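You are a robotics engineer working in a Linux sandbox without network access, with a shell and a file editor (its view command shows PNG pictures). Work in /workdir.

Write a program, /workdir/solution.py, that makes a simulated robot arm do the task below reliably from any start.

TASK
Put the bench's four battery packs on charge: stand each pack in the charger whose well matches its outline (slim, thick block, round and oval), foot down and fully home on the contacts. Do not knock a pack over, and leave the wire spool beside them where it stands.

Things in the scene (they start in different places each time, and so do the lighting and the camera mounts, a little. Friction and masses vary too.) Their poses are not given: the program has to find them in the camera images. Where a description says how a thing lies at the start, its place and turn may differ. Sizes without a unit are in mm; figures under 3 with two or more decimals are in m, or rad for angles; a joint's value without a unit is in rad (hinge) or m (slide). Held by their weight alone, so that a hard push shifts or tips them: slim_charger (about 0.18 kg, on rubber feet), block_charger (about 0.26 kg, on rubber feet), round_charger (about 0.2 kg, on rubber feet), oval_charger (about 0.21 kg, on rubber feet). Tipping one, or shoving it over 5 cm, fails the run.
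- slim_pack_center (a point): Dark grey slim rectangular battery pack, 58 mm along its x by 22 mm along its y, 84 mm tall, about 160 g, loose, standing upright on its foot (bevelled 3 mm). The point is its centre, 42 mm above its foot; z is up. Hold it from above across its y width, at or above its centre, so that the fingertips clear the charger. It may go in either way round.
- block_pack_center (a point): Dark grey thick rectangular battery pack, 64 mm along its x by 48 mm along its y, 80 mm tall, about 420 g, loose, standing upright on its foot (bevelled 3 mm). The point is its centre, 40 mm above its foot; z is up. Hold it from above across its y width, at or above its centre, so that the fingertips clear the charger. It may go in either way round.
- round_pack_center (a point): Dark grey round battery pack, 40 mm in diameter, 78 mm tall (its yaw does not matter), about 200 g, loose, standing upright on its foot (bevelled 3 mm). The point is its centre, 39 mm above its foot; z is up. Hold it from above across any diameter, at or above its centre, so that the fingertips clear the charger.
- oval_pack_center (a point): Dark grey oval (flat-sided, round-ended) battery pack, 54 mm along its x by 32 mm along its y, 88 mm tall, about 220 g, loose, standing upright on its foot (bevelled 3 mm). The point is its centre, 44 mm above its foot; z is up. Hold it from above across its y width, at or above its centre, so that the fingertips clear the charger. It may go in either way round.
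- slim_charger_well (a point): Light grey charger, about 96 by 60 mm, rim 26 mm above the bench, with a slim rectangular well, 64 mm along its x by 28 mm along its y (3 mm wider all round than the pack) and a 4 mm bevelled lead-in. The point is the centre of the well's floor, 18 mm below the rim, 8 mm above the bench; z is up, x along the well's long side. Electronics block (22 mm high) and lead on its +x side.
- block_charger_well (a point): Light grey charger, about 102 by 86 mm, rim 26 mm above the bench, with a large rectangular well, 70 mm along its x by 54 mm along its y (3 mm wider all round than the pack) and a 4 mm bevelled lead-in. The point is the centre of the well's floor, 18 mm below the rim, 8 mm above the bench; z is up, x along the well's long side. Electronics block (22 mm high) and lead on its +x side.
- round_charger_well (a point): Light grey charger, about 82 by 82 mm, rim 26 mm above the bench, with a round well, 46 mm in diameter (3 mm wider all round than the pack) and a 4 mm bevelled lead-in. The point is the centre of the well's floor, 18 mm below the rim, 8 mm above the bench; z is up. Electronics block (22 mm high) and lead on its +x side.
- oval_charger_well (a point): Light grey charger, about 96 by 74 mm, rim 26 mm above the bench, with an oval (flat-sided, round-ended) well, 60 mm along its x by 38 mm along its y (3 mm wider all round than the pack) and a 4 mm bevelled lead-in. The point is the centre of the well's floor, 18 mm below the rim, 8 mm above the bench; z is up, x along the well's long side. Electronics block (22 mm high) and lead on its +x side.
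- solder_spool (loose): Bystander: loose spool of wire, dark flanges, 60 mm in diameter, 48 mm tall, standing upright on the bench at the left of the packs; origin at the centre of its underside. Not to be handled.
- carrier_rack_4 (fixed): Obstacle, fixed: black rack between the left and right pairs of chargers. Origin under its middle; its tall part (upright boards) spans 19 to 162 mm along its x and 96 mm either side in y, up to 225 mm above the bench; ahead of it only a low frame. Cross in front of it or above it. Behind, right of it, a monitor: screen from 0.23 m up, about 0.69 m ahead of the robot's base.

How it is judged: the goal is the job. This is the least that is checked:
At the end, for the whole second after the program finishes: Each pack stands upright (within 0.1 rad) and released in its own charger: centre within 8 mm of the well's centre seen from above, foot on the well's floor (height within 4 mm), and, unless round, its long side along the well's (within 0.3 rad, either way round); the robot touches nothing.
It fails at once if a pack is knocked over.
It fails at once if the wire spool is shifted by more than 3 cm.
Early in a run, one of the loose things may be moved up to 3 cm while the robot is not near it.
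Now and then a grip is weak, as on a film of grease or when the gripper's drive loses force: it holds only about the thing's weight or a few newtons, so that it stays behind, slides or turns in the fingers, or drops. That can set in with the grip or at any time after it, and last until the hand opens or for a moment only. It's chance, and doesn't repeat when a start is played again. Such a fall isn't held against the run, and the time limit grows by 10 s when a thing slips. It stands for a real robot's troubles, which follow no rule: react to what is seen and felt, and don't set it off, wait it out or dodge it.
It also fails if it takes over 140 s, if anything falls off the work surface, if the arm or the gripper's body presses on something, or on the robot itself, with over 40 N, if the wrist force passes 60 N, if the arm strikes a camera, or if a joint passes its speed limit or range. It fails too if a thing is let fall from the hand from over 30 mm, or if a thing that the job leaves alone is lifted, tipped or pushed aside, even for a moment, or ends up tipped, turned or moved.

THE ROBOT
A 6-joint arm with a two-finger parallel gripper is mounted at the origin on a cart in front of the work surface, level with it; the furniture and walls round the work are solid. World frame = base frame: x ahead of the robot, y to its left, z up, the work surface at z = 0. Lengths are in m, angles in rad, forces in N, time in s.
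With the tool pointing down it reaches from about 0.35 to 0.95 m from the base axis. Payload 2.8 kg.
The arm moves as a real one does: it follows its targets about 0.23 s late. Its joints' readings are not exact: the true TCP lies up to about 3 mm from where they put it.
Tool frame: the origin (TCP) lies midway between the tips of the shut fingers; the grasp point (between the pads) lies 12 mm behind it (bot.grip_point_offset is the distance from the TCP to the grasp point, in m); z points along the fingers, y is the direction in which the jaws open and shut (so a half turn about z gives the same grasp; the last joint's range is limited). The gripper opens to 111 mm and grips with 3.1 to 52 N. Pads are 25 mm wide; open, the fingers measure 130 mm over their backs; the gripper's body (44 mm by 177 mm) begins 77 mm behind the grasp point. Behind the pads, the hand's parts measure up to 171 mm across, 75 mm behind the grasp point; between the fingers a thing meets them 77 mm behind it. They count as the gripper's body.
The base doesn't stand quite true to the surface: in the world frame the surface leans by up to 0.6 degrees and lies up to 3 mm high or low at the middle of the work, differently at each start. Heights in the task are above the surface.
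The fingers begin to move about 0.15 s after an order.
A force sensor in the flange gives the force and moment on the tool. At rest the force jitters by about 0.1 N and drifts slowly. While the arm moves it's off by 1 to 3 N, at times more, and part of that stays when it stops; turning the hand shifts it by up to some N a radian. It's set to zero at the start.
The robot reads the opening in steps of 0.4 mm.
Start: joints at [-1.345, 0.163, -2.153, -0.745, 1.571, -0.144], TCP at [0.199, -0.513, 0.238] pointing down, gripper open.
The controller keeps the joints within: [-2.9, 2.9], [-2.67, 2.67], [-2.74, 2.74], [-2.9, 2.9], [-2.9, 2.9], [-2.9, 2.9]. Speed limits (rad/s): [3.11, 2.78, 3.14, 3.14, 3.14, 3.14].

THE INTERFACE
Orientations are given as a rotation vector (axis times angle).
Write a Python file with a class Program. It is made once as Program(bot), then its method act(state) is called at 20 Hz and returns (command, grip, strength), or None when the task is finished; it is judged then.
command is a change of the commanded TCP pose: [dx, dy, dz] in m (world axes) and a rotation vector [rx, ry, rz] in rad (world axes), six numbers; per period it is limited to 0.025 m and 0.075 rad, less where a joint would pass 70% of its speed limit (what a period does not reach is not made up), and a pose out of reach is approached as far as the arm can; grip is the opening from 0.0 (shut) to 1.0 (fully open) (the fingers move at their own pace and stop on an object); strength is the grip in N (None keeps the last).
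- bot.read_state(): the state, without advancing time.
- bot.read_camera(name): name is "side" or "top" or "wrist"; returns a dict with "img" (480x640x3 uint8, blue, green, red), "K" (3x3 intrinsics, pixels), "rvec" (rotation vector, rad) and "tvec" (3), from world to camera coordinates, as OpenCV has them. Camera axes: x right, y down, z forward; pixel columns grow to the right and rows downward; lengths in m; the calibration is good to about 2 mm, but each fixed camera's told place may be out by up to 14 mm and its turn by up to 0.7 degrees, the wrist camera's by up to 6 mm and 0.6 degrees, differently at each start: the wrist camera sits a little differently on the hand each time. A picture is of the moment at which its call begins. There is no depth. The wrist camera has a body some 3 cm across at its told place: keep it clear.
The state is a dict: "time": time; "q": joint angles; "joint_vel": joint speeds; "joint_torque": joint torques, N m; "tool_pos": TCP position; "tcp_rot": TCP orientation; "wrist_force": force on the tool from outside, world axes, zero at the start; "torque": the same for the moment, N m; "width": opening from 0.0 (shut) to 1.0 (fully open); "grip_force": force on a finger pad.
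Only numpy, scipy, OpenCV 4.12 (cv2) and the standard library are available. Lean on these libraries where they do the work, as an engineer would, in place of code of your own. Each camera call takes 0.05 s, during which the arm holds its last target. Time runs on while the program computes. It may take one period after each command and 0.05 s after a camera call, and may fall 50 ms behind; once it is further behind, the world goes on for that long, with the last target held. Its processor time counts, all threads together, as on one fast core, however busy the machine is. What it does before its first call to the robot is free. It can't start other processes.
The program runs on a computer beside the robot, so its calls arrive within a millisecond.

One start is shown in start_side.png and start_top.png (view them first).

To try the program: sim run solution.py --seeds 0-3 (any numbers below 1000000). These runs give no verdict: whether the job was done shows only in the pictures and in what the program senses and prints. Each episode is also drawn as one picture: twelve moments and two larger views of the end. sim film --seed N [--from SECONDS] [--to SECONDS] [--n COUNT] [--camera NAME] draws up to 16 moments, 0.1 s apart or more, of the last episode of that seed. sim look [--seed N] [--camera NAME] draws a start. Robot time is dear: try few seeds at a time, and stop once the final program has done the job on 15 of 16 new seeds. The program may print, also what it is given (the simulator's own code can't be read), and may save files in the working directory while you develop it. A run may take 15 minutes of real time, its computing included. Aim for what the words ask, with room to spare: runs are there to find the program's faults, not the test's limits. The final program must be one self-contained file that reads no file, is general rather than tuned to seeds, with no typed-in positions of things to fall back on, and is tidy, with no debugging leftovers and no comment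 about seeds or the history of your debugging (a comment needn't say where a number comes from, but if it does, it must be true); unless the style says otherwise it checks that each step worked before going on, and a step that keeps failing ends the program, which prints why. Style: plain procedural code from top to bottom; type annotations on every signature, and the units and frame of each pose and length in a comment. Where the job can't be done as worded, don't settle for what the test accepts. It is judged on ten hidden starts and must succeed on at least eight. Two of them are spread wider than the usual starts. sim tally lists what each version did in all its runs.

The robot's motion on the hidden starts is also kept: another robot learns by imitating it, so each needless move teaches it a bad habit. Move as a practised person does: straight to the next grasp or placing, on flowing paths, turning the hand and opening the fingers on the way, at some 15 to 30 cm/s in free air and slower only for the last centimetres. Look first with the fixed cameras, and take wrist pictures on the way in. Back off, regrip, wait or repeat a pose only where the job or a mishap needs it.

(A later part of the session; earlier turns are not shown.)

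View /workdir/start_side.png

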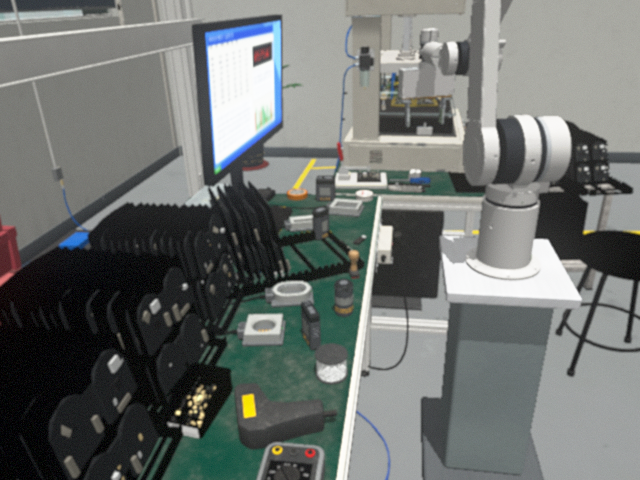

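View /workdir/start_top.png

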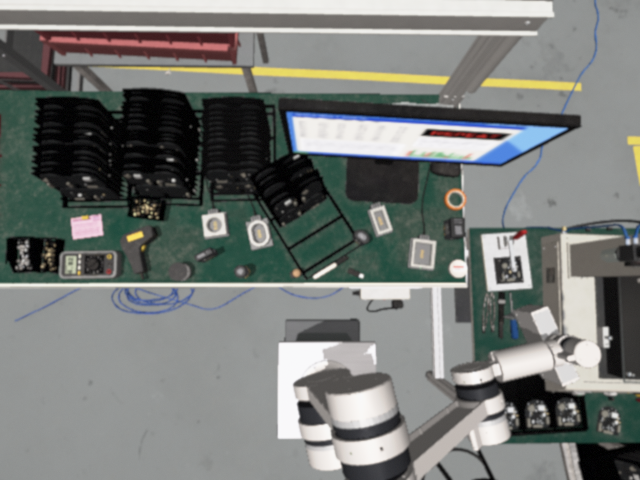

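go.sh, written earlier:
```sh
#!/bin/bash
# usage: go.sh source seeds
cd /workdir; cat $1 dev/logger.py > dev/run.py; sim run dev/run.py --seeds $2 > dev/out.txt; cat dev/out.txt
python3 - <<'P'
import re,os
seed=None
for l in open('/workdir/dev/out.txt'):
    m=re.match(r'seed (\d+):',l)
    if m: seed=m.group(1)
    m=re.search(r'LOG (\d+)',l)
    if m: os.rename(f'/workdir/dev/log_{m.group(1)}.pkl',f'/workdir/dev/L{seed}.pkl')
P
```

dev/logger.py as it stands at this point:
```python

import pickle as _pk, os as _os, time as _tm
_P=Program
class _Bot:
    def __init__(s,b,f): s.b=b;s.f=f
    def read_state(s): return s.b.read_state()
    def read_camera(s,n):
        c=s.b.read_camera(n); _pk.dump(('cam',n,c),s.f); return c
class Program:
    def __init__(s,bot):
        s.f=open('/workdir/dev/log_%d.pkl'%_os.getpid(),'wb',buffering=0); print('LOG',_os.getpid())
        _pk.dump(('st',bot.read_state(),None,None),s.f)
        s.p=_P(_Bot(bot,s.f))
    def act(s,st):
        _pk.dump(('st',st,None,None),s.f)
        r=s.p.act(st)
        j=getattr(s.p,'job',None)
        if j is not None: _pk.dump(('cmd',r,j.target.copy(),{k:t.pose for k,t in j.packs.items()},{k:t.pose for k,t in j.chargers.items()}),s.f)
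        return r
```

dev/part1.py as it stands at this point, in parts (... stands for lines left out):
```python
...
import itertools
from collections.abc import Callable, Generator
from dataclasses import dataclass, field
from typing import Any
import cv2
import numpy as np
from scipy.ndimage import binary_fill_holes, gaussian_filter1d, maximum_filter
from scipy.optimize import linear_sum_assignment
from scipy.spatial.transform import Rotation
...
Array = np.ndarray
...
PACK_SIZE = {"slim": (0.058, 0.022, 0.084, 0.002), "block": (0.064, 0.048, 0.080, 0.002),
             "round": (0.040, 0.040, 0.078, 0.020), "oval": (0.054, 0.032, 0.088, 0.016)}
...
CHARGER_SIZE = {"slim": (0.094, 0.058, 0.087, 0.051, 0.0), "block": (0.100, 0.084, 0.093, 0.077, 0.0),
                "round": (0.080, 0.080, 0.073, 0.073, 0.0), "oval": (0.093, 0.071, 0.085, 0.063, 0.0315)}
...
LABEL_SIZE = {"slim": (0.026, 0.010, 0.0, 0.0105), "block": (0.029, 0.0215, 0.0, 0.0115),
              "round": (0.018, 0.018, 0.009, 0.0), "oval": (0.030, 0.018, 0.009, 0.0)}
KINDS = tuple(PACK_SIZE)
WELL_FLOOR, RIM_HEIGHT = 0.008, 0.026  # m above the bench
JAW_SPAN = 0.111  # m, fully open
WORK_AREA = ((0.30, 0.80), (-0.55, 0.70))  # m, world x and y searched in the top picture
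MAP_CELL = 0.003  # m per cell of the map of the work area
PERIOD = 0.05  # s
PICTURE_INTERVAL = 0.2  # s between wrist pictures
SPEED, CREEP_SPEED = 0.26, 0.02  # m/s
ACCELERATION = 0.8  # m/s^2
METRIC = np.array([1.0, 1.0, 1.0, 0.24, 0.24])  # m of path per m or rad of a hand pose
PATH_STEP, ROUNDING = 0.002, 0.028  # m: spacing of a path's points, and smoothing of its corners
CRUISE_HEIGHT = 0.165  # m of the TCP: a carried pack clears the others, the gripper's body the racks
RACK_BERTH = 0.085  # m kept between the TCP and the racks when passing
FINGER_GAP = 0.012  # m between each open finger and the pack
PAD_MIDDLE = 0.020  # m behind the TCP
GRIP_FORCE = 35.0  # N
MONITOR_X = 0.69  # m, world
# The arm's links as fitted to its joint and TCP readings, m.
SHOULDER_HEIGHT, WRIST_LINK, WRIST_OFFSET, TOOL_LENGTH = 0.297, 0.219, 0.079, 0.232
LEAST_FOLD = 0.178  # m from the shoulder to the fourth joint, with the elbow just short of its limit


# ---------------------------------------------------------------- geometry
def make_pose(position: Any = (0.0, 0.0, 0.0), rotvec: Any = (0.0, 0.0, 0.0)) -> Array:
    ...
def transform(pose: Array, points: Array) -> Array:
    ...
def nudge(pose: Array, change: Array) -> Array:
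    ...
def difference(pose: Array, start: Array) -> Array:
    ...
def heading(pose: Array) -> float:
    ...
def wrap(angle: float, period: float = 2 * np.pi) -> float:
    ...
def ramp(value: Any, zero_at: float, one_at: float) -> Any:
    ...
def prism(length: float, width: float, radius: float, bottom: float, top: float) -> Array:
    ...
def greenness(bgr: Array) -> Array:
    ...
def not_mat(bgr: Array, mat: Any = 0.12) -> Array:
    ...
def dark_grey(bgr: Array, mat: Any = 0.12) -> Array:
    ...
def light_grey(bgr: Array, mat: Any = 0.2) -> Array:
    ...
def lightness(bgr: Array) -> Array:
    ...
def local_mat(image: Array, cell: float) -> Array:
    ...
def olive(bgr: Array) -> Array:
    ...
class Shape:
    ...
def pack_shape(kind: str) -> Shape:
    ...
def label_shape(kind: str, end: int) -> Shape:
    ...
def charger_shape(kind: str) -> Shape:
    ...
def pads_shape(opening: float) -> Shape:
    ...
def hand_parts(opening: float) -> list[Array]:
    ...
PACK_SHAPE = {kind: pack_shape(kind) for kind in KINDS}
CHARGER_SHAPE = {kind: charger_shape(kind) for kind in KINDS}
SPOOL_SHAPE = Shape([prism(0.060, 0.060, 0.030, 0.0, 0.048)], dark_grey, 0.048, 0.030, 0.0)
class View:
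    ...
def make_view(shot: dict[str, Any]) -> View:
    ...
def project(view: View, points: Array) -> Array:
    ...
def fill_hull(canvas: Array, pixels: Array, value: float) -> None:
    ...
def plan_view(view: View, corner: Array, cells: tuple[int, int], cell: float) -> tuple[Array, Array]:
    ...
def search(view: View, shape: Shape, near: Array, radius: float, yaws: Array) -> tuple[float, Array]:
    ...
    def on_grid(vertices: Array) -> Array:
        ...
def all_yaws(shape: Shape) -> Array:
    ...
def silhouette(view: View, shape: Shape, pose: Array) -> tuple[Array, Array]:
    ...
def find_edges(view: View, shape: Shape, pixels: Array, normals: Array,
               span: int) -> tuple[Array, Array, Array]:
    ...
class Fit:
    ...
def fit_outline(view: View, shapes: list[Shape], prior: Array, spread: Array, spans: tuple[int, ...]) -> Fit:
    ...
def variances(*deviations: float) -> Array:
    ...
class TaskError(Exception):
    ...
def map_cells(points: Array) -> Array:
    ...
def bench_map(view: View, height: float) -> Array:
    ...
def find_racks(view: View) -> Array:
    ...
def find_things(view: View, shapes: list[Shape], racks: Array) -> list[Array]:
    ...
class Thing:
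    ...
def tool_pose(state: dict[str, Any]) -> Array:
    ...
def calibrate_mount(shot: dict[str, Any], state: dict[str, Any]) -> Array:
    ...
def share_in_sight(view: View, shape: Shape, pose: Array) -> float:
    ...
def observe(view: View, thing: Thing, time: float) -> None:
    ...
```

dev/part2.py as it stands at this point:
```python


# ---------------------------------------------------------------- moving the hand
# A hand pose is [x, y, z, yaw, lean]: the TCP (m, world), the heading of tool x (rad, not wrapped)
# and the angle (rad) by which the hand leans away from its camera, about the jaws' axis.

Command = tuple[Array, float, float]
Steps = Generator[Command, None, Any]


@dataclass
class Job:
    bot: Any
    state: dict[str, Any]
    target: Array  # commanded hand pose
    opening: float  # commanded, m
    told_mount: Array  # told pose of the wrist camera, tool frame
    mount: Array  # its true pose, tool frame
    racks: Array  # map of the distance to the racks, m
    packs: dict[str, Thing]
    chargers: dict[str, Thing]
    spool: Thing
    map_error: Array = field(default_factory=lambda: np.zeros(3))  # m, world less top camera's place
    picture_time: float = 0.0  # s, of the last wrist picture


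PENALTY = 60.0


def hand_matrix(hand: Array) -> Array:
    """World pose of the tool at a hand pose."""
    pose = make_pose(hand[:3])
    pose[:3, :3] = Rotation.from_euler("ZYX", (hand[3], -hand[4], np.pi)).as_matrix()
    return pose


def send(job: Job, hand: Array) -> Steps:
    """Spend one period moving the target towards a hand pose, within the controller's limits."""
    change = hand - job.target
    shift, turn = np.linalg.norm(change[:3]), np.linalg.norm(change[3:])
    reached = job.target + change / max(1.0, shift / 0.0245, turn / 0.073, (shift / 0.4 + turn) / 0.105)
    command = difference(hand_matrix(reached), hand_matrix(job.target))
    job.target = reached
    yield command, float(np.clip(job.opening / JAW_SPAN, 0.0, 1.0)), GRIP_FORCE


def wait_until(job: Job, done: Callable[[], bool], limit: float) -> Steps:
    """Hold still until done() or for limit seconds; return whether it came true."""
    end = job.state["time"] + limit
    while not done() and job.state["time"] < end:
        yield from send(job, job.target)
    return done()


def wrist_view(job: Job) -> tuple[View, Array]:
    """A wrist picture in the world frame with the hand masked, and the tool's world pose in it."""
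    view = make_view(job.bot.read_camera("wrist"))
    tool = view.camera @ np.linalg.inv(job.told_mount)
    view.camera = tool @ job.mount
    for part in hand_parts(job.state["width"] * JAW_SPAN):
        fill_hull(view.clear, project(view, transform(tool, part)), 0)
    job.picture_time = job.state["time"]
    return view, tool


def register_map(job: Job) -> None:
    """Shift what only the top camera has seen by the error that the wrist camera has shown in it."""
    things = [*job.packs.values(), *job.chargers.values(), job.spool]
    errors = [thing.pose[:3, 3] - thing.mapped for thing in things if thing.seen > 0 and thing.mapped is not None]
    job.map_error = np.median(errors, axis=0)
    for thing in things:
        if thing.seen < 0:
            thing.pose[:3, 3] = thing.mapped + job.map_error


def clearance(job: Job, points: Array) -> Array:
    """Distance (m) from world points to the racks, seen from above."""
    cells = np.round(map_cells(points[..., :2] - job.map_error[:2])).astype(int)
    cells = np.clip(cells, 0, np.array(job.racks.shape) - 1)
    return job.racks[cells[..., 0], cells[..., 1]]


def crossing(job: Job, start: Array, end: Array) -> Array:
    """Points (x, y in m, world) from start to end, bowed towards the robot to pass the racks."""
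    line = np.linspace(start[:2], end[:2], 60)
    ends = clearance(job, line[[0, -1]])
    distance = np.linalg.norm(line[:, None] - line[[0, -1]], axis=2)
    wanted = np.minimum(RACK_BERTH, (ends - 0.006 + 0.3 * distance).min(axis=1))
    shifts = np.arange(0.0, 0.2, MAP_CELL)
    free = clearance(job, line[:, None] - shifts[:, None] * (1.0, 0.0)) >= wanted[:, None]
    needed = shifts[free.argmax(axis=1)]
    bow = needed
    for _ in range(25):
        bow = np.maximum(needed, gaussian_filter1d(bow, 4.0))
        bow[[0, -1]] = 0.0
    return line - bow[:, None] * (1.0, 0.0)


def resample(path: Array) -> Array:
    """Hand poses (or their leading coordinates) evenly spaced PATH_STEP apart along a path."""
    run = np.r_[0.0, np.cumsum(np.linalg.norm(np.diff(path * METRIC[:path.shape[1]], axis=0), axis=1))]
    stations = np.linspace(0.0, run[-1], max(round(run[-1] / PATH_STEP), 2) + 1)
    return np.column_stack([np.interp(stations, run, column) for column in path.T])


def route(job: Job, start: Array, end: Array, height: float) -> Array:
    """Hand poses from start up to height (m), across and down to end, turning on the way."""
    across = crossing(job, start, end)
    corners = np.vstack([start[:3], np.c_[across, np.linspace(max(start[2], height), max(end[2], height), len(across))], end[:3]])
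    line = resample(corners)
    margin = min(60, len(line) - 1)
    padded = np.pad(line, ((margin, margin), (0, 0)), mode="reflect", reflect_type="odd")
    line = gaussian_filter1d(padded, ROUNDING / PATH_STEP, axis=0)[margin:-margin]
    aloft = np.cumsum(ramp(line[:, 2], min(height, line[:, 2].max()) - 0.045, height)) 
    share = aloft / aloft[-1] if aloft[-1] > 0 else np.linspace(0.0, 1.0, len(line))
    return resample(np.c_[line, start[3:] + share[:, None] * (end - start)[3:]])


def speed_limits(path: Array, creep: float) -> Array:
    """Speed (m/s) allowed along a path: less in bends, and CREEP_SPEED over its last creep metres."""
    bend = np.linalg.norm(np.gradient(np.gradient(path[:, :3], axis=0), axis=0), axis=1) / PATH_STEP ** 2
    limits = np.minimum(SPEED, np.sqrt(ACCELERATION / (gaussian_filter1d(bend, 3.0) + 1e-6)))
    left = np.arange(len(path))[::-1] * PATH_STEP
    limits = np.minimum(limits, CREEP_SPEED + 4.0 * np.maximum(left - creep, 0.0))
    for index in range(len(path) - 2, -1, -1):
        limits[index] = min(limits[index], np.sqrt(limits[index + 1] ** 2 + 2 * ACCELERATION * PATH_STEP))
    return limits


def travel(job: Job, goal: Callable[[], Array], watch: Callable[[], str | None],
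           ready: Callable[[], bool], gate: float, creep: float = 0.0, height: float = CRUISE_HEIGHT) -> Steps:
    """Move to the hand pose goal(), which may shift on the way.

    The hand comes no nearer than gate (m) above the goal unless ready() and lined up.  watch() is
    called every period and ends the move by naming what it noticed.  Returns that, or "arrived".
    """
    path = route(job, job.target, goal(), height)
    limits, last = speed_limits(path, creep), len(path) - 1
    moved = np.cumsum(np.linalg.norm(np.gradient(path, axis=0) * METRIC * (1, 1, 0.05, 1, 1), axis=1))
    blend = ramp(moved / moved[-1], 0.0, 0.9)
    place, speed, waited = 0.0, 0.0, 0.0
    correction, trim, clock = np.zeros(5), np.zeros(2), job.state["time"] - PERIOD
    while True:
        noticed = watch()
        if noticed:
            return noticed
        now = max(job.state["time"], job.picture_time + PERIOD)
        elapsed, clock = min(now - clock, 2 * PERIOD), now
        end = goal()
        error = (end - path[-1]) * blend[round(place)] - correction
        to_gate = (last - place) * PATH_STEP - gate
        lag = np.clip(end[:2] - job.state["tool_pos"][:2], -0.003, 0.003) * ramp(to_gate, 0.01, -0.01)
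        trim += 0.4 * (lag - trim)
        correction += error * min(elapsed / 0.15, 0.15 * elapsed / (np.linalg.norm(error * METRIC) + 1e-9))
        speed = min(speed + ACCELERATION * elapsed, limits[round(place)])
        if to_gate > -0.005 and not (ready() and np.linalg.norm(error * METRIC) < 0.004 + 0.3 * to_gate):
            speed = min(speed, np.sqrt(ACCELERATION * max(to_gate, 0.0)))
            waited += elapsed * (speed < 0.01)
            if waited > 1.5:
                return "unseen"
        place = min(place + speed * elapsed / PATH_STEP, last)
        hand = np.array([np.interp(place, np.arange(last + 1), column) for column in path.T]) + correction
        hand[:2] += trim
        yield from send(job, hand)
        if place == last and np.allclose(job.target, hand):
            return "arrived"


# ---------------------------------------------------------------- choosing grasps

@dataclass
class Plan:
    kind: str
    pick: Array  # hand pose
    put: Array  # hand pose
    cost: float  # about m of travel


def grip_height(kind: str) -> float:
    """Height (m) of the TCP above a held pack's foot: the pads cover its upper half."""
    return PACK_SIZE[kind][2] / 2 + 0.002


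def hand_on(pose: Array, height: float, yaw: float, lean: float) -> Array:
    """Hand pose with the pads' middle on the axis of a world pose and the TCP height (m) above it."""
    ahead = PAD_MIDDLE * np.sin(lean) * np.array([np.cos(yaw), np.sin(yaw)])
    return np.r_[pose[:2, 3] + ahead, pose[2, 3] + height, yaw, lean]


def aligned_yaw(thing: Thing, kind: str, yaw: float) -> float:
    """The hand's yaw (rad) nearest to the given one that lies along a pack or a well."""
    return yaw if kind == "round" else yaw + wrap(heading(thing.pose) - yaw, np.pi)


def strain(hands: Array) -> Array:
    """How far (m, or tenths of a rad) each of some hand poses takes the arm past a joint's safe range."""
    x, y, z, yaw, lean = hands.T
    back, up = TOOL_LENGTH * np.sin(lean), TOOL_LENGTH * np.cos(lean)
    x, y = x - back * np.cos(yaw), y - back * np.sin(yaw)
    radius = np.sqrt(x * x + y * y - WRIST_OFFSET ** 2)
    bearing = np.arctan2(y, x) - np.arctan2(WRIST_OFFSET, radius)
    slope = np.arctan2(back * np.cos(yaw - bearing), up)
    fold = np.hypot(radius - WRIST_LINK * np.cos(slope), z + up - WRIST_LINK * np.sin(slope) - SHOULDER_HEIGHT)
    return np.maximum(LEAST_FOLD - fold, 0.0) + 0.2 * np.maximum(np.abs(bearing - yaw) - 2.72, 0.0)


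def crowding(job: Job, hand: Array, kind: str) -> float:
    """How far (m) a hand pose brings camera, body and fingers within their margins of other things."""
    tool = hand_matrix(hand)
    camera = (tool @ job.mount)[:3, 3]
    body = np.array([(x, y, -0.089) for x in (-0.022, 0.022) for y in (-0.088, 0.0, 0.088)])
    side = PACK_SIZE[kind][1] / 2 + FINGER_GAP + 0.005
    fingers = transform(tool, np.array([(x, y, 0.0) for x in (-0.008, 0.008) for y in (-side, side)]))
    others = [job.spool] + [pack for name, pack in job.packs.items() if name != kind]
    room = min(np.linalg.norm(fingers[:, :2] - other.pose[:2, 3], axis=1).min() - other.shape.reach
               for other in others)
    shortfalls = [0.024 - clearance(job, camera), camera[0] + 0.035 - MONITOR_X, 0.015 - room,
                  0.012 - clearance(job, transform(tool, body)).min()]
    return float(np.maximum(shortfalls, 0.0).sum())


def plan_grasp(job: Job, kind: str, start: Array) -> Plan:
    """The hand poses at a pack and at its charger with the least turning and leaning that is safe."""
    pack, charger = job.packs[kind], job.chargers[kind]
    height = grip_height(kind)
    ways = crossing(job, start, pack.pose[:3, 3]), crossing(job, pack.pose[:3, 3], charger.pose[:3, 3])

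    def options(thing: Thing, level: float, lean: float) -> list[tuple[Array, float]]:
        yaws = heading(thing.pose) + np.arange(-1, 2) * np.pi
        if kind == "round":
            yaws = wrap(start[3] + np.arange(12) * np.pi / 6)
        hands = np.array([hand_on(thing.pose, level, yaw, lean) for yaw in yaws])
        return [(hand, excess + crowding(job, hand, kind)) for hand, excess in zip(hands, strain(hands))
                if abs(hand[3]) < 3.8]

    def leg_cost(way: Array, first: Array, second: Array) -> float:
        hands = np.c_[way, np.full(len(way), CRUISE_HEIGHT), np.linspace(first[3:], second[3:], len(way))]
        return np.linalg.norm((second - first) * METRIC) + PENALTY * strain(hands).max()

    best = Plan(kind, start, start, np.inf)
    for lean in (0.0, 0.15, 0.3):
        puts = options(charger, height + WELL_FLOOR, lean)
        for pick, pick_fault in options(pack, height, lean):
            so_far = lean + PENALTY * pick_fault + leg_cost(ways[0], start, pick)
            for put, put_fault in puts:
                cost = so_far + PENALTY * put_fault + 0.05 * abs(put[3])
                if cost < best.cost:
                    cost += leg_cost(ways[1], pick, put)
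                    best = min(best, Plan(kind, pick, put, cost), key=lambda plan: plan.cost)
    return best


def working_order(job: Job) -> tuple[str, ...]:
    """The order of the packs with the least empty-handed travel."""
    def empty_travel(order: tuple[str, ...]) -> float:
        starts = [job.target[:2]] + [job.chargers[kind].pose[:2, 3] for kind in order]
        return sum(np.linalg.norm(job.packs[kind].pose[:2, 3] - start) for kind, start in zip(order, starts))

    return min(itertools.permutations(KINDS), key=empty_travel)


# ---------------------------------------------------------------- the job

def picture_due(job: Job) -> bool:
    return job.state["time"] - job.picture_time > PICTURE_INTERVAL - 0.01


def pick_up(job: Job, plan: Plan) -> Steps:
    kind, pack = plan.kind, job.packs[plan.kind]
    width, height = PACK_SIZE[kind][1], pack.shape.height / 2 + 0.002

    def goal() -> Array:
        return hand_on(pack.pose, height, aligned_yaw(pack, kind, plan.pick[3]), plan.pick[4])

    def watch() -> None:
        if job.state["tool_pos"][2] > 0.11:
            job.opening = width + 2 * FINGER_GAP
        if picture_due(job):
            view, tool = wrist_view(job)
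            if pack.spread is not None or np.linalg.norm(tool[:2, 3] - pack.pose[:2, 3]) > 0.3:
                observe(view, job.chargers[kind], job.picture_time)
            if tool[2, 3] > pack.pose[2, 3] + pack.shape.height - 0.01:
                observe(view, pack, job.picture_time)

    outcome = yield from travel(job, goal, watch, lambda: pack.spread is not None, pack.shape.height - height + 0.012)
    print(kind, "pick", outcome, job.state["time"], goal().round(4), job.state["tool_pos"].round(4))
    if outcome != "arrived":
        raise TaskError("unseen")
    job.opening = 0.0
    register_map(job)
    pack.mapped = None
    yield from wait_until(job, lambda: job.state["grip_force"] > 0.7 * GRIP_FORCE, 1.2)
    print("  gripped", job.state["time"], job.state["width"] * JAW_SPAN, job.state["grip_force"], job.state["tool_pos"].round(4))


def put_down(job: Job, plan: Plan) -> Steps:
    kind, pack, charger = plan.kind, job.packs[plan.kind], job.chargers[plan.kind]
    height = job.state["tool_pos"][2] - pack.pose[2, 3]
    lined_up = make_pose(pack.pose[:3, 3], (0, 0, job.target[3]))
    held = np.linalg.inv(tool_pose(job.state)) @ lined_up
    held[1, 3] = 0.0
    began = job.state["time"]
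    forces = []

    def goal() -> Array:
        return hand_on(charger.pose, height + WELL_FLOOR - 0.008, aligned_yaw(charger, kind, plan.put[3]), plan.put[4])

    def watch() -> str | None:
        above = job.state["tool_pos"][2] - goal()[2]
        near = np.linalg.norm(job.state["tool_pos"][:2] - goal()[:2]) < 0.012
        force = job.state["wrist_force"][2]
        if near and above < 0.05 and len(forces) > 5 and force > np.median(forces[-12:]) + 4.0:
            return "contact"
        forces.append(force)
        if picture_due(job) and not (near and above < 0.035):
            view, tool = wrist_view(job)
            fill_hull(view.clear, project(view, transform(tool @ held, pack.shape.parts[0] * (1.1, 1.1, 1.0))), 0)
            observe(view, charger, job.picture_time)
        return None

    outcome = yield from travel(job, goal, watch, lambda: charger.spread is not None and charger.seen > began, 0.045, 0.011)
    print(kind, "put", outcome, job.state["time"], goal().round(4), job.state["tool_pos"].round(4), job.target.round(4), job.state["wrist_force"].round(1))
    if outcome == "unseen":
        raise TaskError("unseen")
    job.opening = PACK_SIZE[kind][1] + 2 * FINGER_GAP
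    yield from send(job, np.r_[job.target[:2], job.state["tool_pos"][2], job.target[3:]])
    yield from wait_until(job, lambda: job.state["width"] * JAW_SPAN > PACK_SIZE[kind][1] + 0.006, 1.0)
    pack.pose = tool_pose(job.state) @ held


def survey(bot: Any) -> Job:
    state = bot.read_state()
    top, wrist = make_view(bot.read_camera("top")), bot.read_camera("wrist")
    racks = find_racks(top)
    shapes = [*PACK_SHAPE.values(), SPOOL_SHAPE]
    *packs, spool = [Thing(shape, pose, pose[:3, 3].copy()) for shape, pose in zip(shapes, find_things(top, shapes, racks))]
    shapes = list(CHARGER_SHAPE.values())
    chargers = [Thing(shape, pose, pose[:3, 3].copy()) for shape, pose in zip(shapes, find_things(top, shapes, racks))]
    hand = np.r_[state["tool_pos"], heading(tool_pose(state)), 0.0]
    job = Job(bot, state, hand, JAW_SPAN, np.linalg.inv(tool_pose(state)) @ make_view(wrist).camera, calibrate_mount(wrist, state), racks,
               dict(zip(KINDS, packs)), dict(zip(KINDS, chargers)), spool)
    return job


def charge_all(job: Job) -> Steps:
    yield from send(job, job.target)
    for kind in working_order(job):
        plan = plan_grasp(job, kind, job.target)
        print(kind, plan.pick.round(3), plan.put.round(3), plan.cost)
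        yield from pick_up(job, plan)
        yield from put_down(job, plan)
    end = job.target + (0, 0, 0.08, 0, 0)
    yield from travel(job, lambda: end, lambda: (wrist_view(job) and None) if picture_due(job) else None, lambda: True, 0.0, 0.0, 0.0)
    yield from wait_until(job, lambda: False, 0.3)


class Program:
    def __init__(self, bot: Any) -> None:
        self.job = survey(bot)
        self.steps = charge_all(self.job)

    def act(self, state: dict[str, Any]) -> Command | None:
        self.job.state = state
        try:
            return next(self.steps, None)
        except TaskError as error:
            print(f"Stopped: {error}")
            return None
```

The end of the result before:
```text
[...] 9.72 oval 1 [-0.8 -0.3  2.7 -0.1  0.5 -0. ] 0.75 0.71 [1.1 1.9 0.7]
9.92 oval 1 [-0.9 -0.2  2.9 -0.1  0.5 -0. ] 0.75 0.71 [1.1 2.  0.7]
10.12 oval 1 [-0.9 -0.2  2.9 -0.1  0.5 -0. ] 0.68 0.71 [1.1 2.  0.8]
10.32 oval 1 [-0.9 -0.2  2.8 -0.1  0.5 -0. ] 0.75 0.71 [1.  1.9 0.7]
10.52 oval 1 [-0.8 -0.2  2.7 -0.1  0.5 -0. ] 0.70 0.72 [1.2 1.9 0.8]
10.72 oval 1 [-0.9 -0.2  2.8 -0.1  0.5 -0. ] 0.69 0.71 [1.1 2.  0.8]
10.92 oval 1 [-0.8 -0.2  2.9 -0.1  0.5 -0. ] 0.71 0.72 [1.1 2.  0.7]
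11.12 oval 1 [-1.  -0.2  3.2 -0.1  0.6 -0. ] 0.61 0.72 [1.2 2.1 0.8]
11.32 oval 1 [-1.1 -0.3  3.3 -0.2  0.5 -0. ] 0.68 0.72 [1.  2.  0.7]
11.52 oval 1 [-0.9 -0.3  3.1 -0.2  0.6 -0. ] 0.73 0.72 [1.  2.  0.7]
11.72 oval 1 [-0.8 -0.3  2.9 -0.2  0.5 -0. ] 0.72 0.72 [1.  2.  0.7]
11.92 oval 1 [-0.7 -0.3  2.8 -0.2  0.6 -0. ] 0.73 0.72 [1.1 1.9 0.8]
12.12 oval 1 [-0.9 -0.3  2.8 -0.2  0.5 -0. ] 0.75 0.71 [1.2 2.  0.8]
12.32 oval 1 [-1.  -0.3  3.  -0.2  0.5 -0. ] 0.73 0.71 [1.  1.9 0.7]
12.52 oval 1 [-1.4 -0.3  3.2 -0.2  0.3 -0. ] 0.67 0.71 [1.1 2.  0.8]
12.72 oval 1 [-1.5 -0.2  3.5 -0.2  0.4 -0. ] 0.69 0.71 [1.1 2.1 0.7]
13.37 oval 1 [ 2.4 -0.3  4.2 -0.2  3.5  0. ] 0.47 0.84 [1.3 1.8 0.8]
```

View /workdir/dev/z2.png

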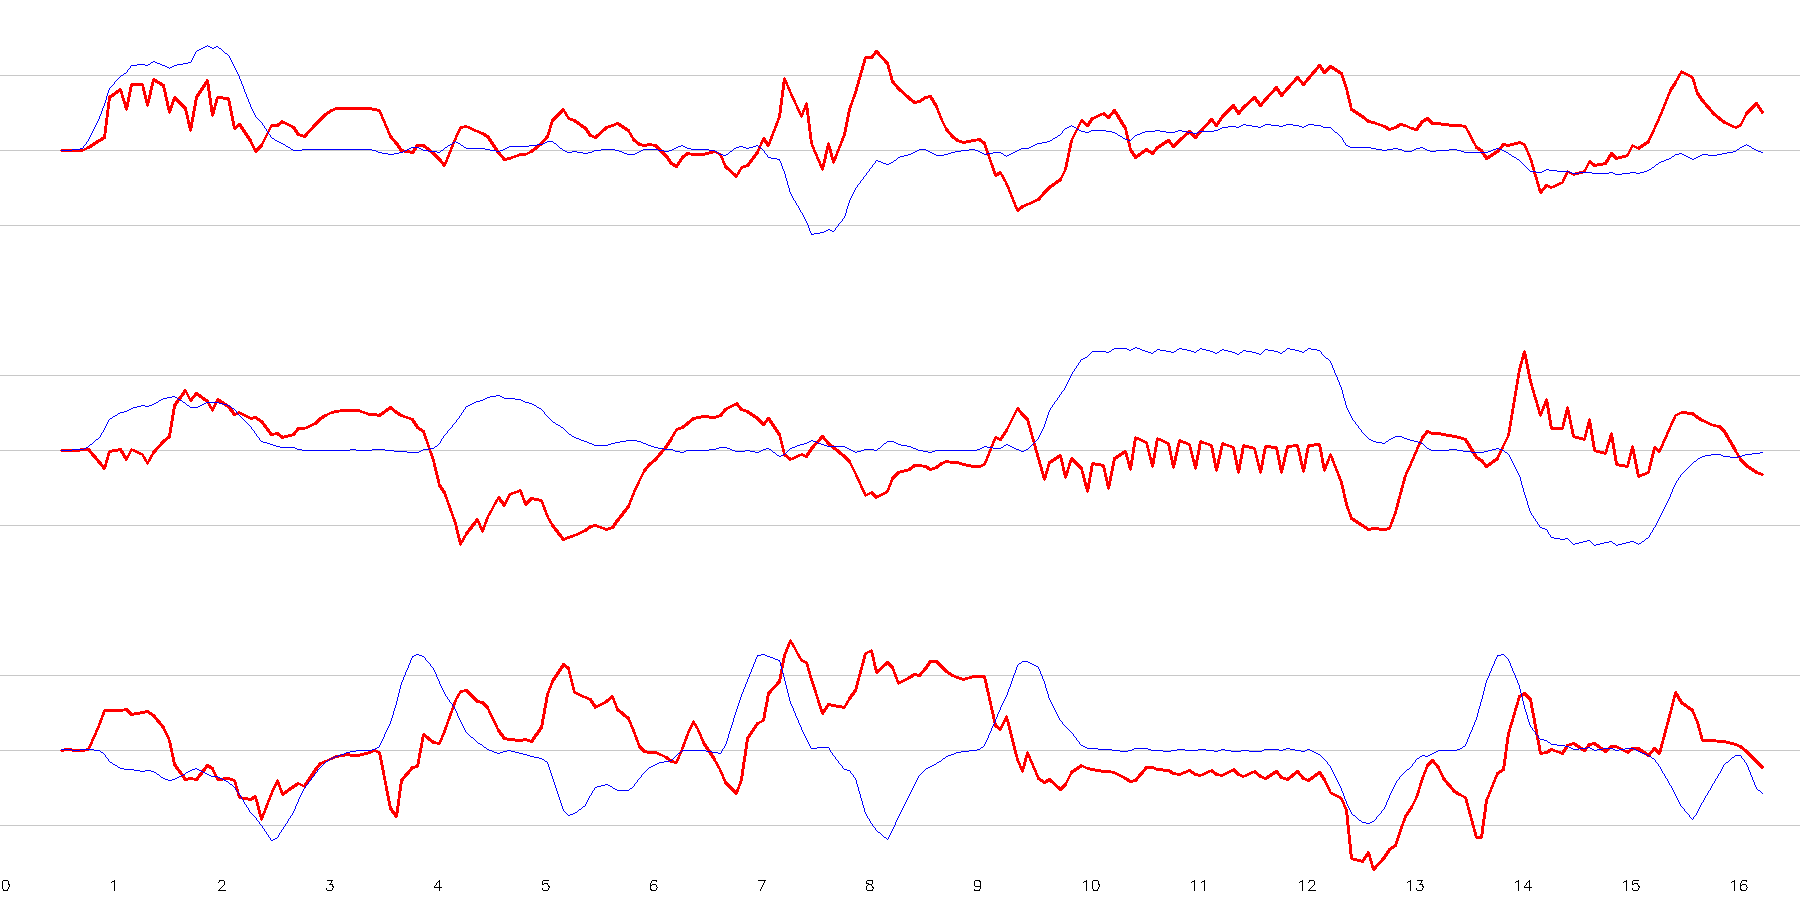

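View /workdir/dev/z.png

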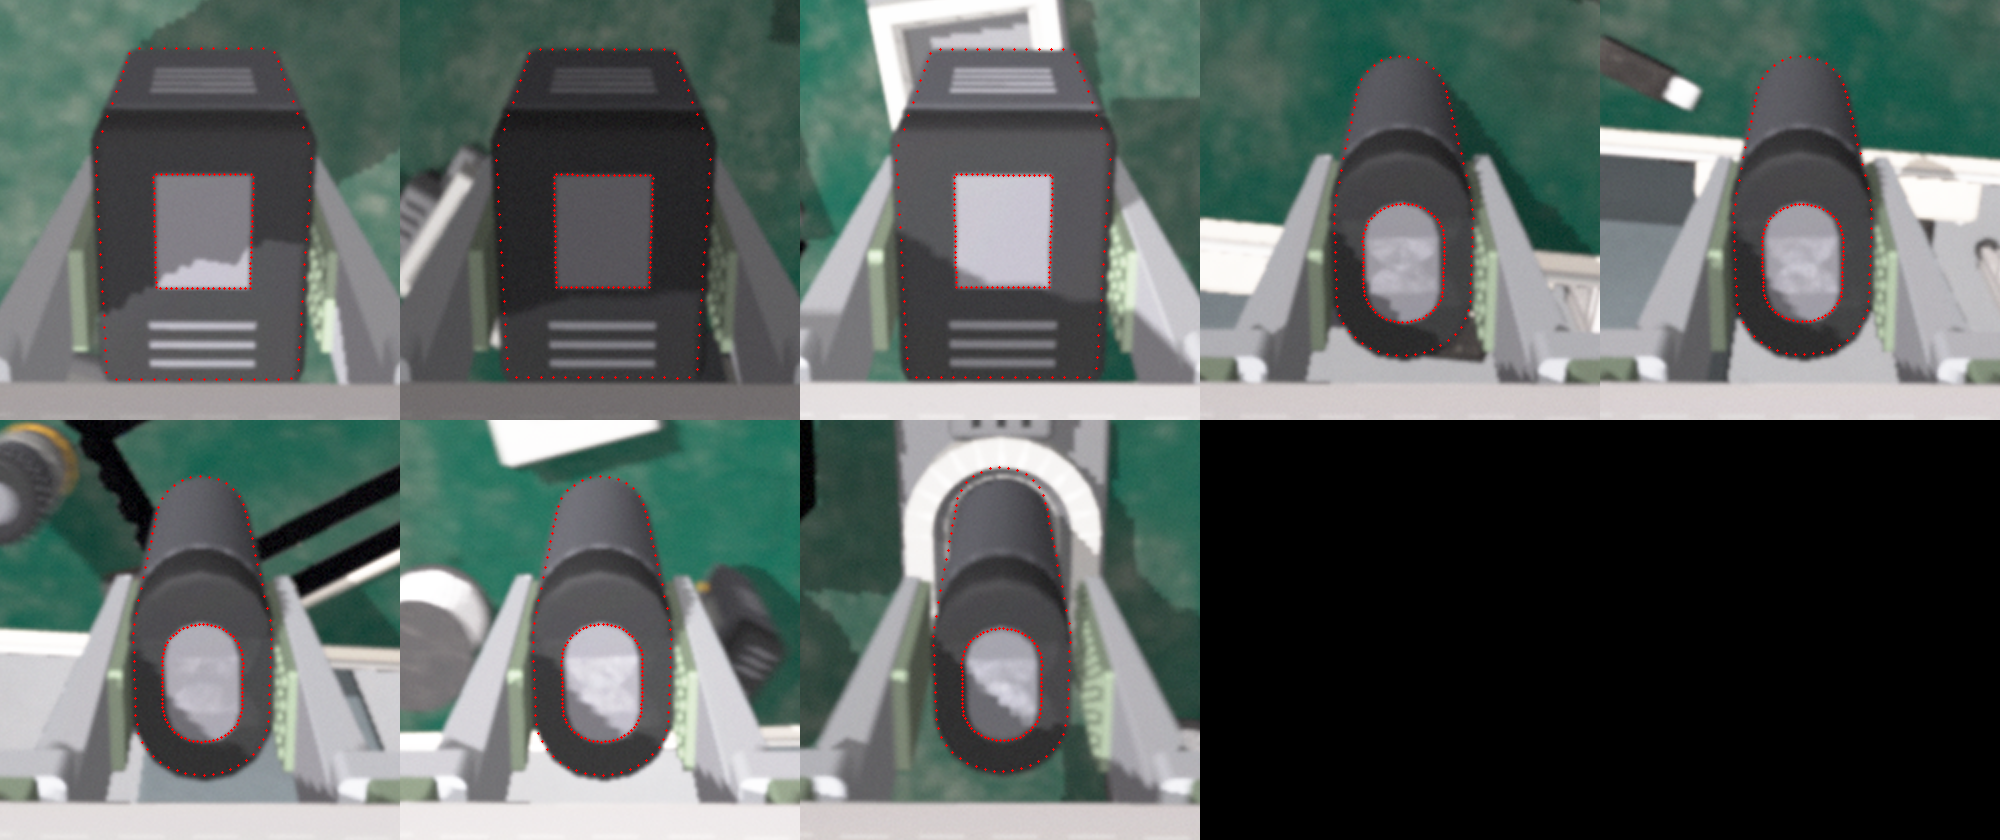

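```bash
cd /workdir; python3 - <<'E'
s=open('dev/logger.py').read()
s=s.replace("c=s.b.read_camera(n); _pk.dump(('cam',n,c),s.f); return c","""c=s.b.read_camera(n)
        if s.f.tell()>5e7: s.k=getattr(s,'k',0)+1; s.f=open('/workdir/dev/log_%d.pkl.%02d'%(_os.getpid(),s.k),'wb',buffering=0)
        _pk.dump(('cam',n,c),s.f); return c""").replace("s.p=_P(_Bot(bot,s.f))","s.b=_Bot(bot,s.f);s.p=_P(s.b)").replace("_pk.dump(('st',st,None,None),s.f)","_pk.dump(('st',st,None,None),s.b.f)").replace("chargers.items()}),s.f)","chargers.items()}),s.b.f)")
open('dev/logger.py','w').write(s)
s=open('dev/go.sh').read()
s=s.replace("os.rename(f'/workdir/dev/log_{m.group(1)}.pkl',f'/workdir/dev/L{seed}.pkl')","os.system(f'cd /workdir/dev; cat log_{m.group(1)}.pkl* > L{seed}.pkl; rm log_{m.group(1)}.pkl*')")
open('dev/go.sh','w').write(s)

s=open('dev/part1.py').read()
s=s.replace("GRIP_FORCE = 35.0  # N\n","GRIP_FORCE, SEATING_GRIP = 40.0, 12.0  # N; the lighter grip lets a pack yield when it touches down\nARM_LAGS = np.array([0.15, 0.19, 0.23, 0.27, 0.35])  # s: the arm is at the mean of its targets of so long ago\n")
open('dev/part1.py','w').write(s)
s=open('dev/part2.py').read()
s=s.replace('''    picture_time: float''','''    strength: float = GRIP_FORCE  # N
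    trim: Array = field(default_factory=lambda: np.zeros(3))  # m, world: added to the target to undo the arm's error
    sent: list[Array] = field(default_factory=list)  # recent [time, x, y, z] of the trimmed target, s and m
    picture_time: float''')
a=s.index('def send');b=s.index('def wait_until')
s=s[:a]+'''def send(job: Job, hand: Array, trimming: Any = 0.0) -> Steps:
    """Spend one period moving the target towards a hand pose, within the controller's limits.

    On the world axes where trimming is 1, what the arm is off by, beyond its lag, is made good.
    """
    history = np.array(job.sent)
    expected = [np.interp(job.state["time"] - ARM_LAGS, history[:, 0], past).mean() for past in history.T[1:]]
    trim = job.trim + 0.35 * np.multiply(trimming, expected - job.state["tool_pos"] - job.trim)
    change = hand - job.target
    shift, turn = np.linalg.norm(change[:3]), np.linalg.norm(change[3:])
    reached = job.target + change / max(1.0, shift / 0.023, turn / 0.073, (shift / 0.4 + turn) / 0.1)
    command = difference(hand_matrix(reached), hand_matrix(job.target))
    trim_change = np.clip(trim - job.trim, -0.001, 0.001)
    command[:3] += trim_change
    job.target, job.trim = reached, job.trim + trim_change
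    job.sent = job.sent[-12:] + [np.r_[clock(job), reached[:3] + job.trim]]
    yield command, float(np.clip(job.opening / JAW_SPAN, 0.0, 1.0)), job.strength


def clock(job: Job) -> float:
    """The time (s), counting a picture taken in this period."""
    return max(job.state["time"], job.picture_time + PERIOD)


'''+s[b:]
a=s.index('def travel');b=s.index('# ---------------------------------------------------------------- choosing')
s=s[:a]+'''@dataclass
class Gate:
    height: float  # m above the goal, below which the hand is beside or in its object
    play: float  # m by which the hand may be off sideways there
    ready: Callable[[], bool]


def travel(job: Job, goal: Callable[[], Array], watch: Callable[[], str | None], gate: Gate | None = None,
           creep: float = 0.0, height: float = CRUISE_HEIGHT) -> Steps:
    """Move to the hand pose goal(), which may shift on the way, crossing at height (m, world).

    The hand passes the gate only when ready and lined up.  watch() is called every period and ends
    the move by naming what it noticed.  Returns that, "arrived", or "held up" at the gate.
    """
    path = route(job, job.target, goal(), height)
    limits, last = speed_limits(path, creep), len(path) - 1
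    moved = np.cumsum(np.linalg.norm(np.gradient(path, axis=0) * METRIC * (1, 1, 0.05, 1, 1), axis=1))
    blend = ramp(moved / moved[-1], 0.0, 0.9)
    place, speed, waited = 0.0, 0.0, 0.0
    correction, before = np.zeros(5), clock(job) - PERIOD
    while True:
        noticed = watch()
        if noticed:
            return noticed
        elapsed, before = min(clock(job) - before, 2 * PERIOD), clock(job)
        end, left = goal(), (last - place) * PATH_STEP
        error = (end - path[-1]) * blend[round(place)] - correction
        correction += error * min(elapsed / 0.15, 0.15 * elapsed / (np.linalg.norm(error * METRIC) + 1e-9))
        speed = min(speed + ACCELERATION * elapsed, limits[round(place)])
        if gate and left > gate.height - 0.004:
            off = job.state["tool_pos"] - end[:3]
            allowed = gate.play + 0.25 * max(off[2] - gate.height, 0.0)
            if not gate.ready() or max(np.linalg.norm(off[:2]), np.linalg.norm(error * METRIC)) > allowed:
                to_gate = max(left - gate.height, 0.0)
                speed = min(speed, np.sqrt(2 * ACCELERATION * to_gate), to_gate / elapsed)
                waited += elapsed * (speed < 0.01)
                if waited > 1.5:
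                    return "held up"
        place = min(place + speed * elapsed / PATH_STEP, last)
        hand = np.array([np.interp(place, np.arange(last + 1), column) for column in path.T]) + correction
        yield from send(job, hand, (1.0, 1.0, left > creep))
        if place == last and np.allclose(job.target, hand):
            return "arrived"


'''+s[b:]
a=s.index('def picture_due');b=s.index('def survey')
s=s[:a]+'''def picture_due(job: Job) -> bool:
    return job.state["time"] - job.picture_time > PICTURE_INTERVAL - 0.01


def pick_up(job: Job, plan: Plan) -> Steps:
    kind, pack = plan.kind, job.packs[plan.kind]
    width, height = PACK_SIZE[kind][1], grip_height(kind)

    def goal() -> Array:
        return hand_on(pack.pose, height, aligned_yaw(pack, kind, plan.pick[3]), plan.pick[4])

    def watch() -> None:
        if job.state["tool_pos"][2] > 0.11:
            job.opening = width + 2 * FINGER_GAP
        if picture_due(job):
            view, tool = wrist_view(job)
            if pack.spread is not None or np.linalg.norm(tool[:2, 3] - pack.pose[:2, 3]) > 0.3:
                observe(view, job.chargers[kind], job.picture_time)
            if tool[2, 3] > pack.pose[2, 3] + pack.shape.height - 0.01:
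                observe(view, pack, job.picture_time)

    outcome = yield from travel(job, goal, watch, Gate(pack.shape.height - height + 0.008, 0.006, lambda: pack.spread is not None))
    if outcome != "arrived":
        raise TaskError("unseen")
    job.opening, job.strength = 0.0, GRIP_FORCE
    register_map(job)
    pack.mapped = None
    yield from wait_until(job, lambda: job.state["grip_force"] > 0.7 * GRIP_FORCE, 1.2)
    print("  gripped %.2f w%.1f f%.1f" % (job.state["time"], job.state["width"] * 111, job.state["grip_force"]), (1000 * (job.state["tool_pos"] - goal()[:3])).round(1), "z", pack.pose[2, 3].round(4))


def put_down(job: Job, plan: Plan) -> Steps:
    kind, pack, charger = plan.kind, job.packs[plan.kind], job.chargers[plan.kind]
    height = job.state["tool_pos"][2] - pack.pose[2, 3]
    lined_up = make_pose(pack.pose[:3, 3], (0, 0, job.target[3]))
    held = np.linalg.inv(tool_pose(job.state)) @ lined_up
    held[1, 3] = 0.0
    began = job.state["time"]
    forces = []

    def goal() -> Array:
        return hand_on(charger.pose, height + WELL_FLOOR - 0.008, aligned_yaw(charger, kind, plan.put[3]), plan.put[4])

    def watch() -> str | None:
        above = job.state["tool_pos"][2] - goal()[2]
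        near = np.linalg.norm(job.state["tool_pos"][:2] - goal()[:2]) < 0.012
        force = job.state["wrist_force"][2]
        if job.state["width"] * JAW_SPAN < PACK_SIZE[kind][1] - 0.008:
            return "lost"
        if near and above < 0.05:
            job.strength = SEATING_GRIP
            if len(forces) > 5 and force > np.median(forces[-12:]) + 4.0:
                return "contact"
        forces.append(force)
        if picture_due(job) and not (near and above < 0.03):
            view, tool = wrist_view(job)
            fill_hull(view.clear, project(view, transform(tool @ held, pack.shape.parts[0] * (1.1, 1.1, 1.0))), 0)
            observe(view, charger, job.picture_time)
        return None

    outcome = yield from travel(job, goal, watch, Gate(0.031, 0.003, lambda: charger.spread is not None and charger.seen > began), 0.012)
    print("  put %s %.2f" % (outcome, job.state["time"]), (1000 * (job.state["tool_pos"] - goal()[:3]) - (0, 0, 8)).round(1), job.state["wrist_force"].round(1), "z", charger.pose[2, 3].round(4))
    if outcome in ("held up", "lost"):
        for _ in range(8):
            wrist_view(job)
            yield from send(job, job.target)
        raise TaskError(outcome)
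    job.opening = PACK_SIZE[kind][1] + 2 * FINGER_GAP
    yield from send(job, np.r_[job.target[:2], job.state["tool_pos"][2], job.target[3:]])
    yield from wait_until(job, lambda: job.state["width"] * JAW_SPAN > PACK_SIZE[kind][1] + 0.006, 1.0)
    pack.pose = tool_pose(job.state) @ held


'''+s[b:]
s=s.replace("    return job\n","    job.sent.append(np.r_[state['time'], hand[:3]])\n    return job\n").replace("lambda: True, 0.0, 0.0, 0.0)","None, 0.0, 0.0)")
open('dev/part2.py','w').write(s)
E
cat dev/part1.py dev/part2.py > dev/all.py; dev/go.sh dev/all.py 0-3
```

```text
seed 0: ran (27.27 s, 0.37 s of it while the program computed)
  peaks (forces smoothed over 0.04 s; joint_speed as a share of its limit): {'wrist_N': 26.0, 'joint_speed': 0.38}
  printed:
    LOG 1651
    round [ 0.411 -0.337  0.041 -0.677  0.   ] [ 0.54   0.452  0.049 -0.154  0.   ] 1.17813058847296
      gripped 3.02 w39.1 f40.3 [-0.5  1.3 -9. ] z 0.0011
      put contact 7.57 [ 3.3  9.3 13.2] [-14.3 -15.1  21.8] z 0.0083
    slim [0.457 0.155 0.045 0.524 0.15 ] [ 0.572  0.309  0.053 -0.262  0.15 ] 0.7801103244835637
      gripped 10.92 w22.0 f40.0 [-0.2 -2.2 -4.3] z 0.0026
      put contact 13.27 [1.8 4.2 8.5] [-17.6  -8.3  18.7] z 0.0062
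    block [ 0.385  0.333  0.046 -0.     0.   ] [ 0.424 -0.234  0.054 -0.     0.   ] 0.7618678810221978
      gripped 16.02 w47.9 f40.0 [-6.2  2.5 -7.4] z 0.0068
      put contact 19.57 [ 2.9 -9.6 15.8] [-10.8   3.5  21.9] z 0.0032
    oval [ 0.512 -0.089  0.053 -0.262  0.   ] [ 0.521 -0.356  0.061  0.262  0.   ] 0.47861346559169593
      gripped 22.17 w31.9 f40.0 [ 1.9  5.1 -7.2] z 0.0055
      put contact 24.62 [ 2.2 -9.3 12.3] [-14.    8.6  22.8] z 0.0045
seed 1: ran (23.83 s, 0.43 s of it while the program computed)
  peaks (forces smoothed over 0.04 s; joint_speed as a share of its limit): {'wrist_N': 24.84, 'joint_speed': 0.42}
  printed:
    LOG 1653
    oval [ 0.477 -0.4    0.046 -0.524  0.   ] [ 0.495 -0.292  0.054  0.262  0.   ] 0.6228840801371691
      gripped 3.28 w31.9 f40.0 [ 3.2  0.5 -7. ] z 0.0029
      put contact 5.23 [0.2 4.  8.4] [ 5.6  6.7 13.5] z 0.0037
    block [ 0.413 -0.235  0.045  1.047  0.   ] [ 0.542 -0.127  0.053  0.262  0.   ] 0.5018977274870668
      gripped 7.98 w47.9 f40.0 [-5.6  0.4 -7.5] z 0.003
      put contact 10.13 [ 7.   3.1 17.2] [-5.9  7.  15.9] z 0.0011
    round [0.392 0.206 0.044 0.163 0.   ] [0.536 0.299 0.052 0.163 0.   ] 0.5446626003447018
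      gripped 13.53 w39.1 f40.2 [-5.5  4.  -6.9] z 0.0007
      put contact 15.58 [ 7.7  4.8 13.4] [-5.1  1.6 20. ] z 0.0016
    slim [ 0.438  0.306  0.045 -1.309  0.   ] [ 0.522  0.45   0.053 -0.262  0.   ] 0.680824549526843
      gripped 18.78 w22.0 f39.9 [-3.7 -0.7 -8.8] z 0.002
      put contact 21.23 [ 3.7  5.7 15.9] [-3.4 -5.  21.2] z 0.0012
seed 2: ran (18.57 s, 0.32 s of it while the program computed)
  peaks (forces smoothed over 0.04 s; joint_speed as a share of its limit): {'wrist_N': 26.47, 'joint_speed': 0.41}
  printed:
    LOG 1654
    round [ 0.375 -0.244  0.041 -0.677  0.   ] [ 0.567 -0.337  0.049 -0.677  0.   ] 0.6444663272234854
      gripped 3.17 w39.1 f40.2 [-2.9  5.3 -7.7] z -0.0025
      put contact 5.37 [ 7.  -4.3 16.6] [-4.2  5.   6.7] z -0.0011
    block [ 0.452 -0.286  0.04   0.262  0.   ] [0.438 0.522 0.048 0.262 0.   ] 1.075453601634716
      gripped 8.17 w47.9 f40.0 [-4.2 -0.6 -8.3] z -0.0008
      put contact 12.87 [ 2.2 11.3  5.4] [ 0.4 -2.  25.5] z 0.0032
    slim [0.523 0.322 0.043 1.047 0.   ] [ 0.43   0.232  0.051 -0.     0.   ] 0.5541086592038652
      gripped 15.87 w22.0 f40.0 [-1.6 -1.2 -6.6] z 0.0027
      put lost 16.47 [91.1 90.  56. ] [-2.   0.5 -0.8] z 0.0027
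    Stopped: lost
seed 3: ran (27.39 s, 0.34 s of it while the program computed)
  peaks (forces smoothed over 0.04 s; joint_speed as a share of its limit): {'wrist_N': 25.38, 'joint_speed': 0.38}
  printed:
    LOG 1656
    block [ 0.39  -0.277  0.042  0.785  0.   ] [ 0.501 -0.43   0.05  -0.     0.   ] 0.8654393923049346
      gripped 3.89 w47.9 f40.0 [-1.3  4.6 -8.3] z -0.0011
      put contact 6.14 [ 4.5 -5.7 12.6] [-4.3 13.8 22.4] z -0.0015
    round [ 0.444 -0.324  0.041  0.061  0.   ] [0.486 0.441 0.049 0.061 0.   ] 0.8766325894268279
      gripped 8.69 w39.1 f40.2 [ 0.8  4.3 -7.3] z -0.0012
      put contact 13.04 [ 1.4  9.4 15.8] [ -3.7 -10.   22.3] z 0.0006
    oval [0.42  0.26  0.045 1.571 0.   ] [0.513 0.329 0.053 0.262 0.   ] 0.7572046612111579
      gripped 16.44 w31.9 f39.9 [-1.7 -2.7 -7.6] z 0.0012
      put contact 18.74 [ 2.9  2.  11. ] [-11.7  -8.4  19. ] z 0.005
    slim [ 0.44   0.145  0.045 -0.785  0.   ] [ 0.551 -0.196  0.053  0.262  0.   ] 0.7789120113220509
      gripped 21.79 w22.0 f39.9 [-3.  -3.9 -5.2] z 0.0013
      put contact 24.74 [ 3.7 -6.6 20.4] [-5.4  4.5 24.6] z 0.0002
seed 0 drawn, picture: /workdir/pics/film_20_0.png
seed 1 drawn, picture: /workdir/pics/film_20_1.png
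seed 2 drawn, picture: /workdir/pics/film_20_2.png
seed 3 drawn, picture: /workdir/pics/film_20_3.png
4 run
```

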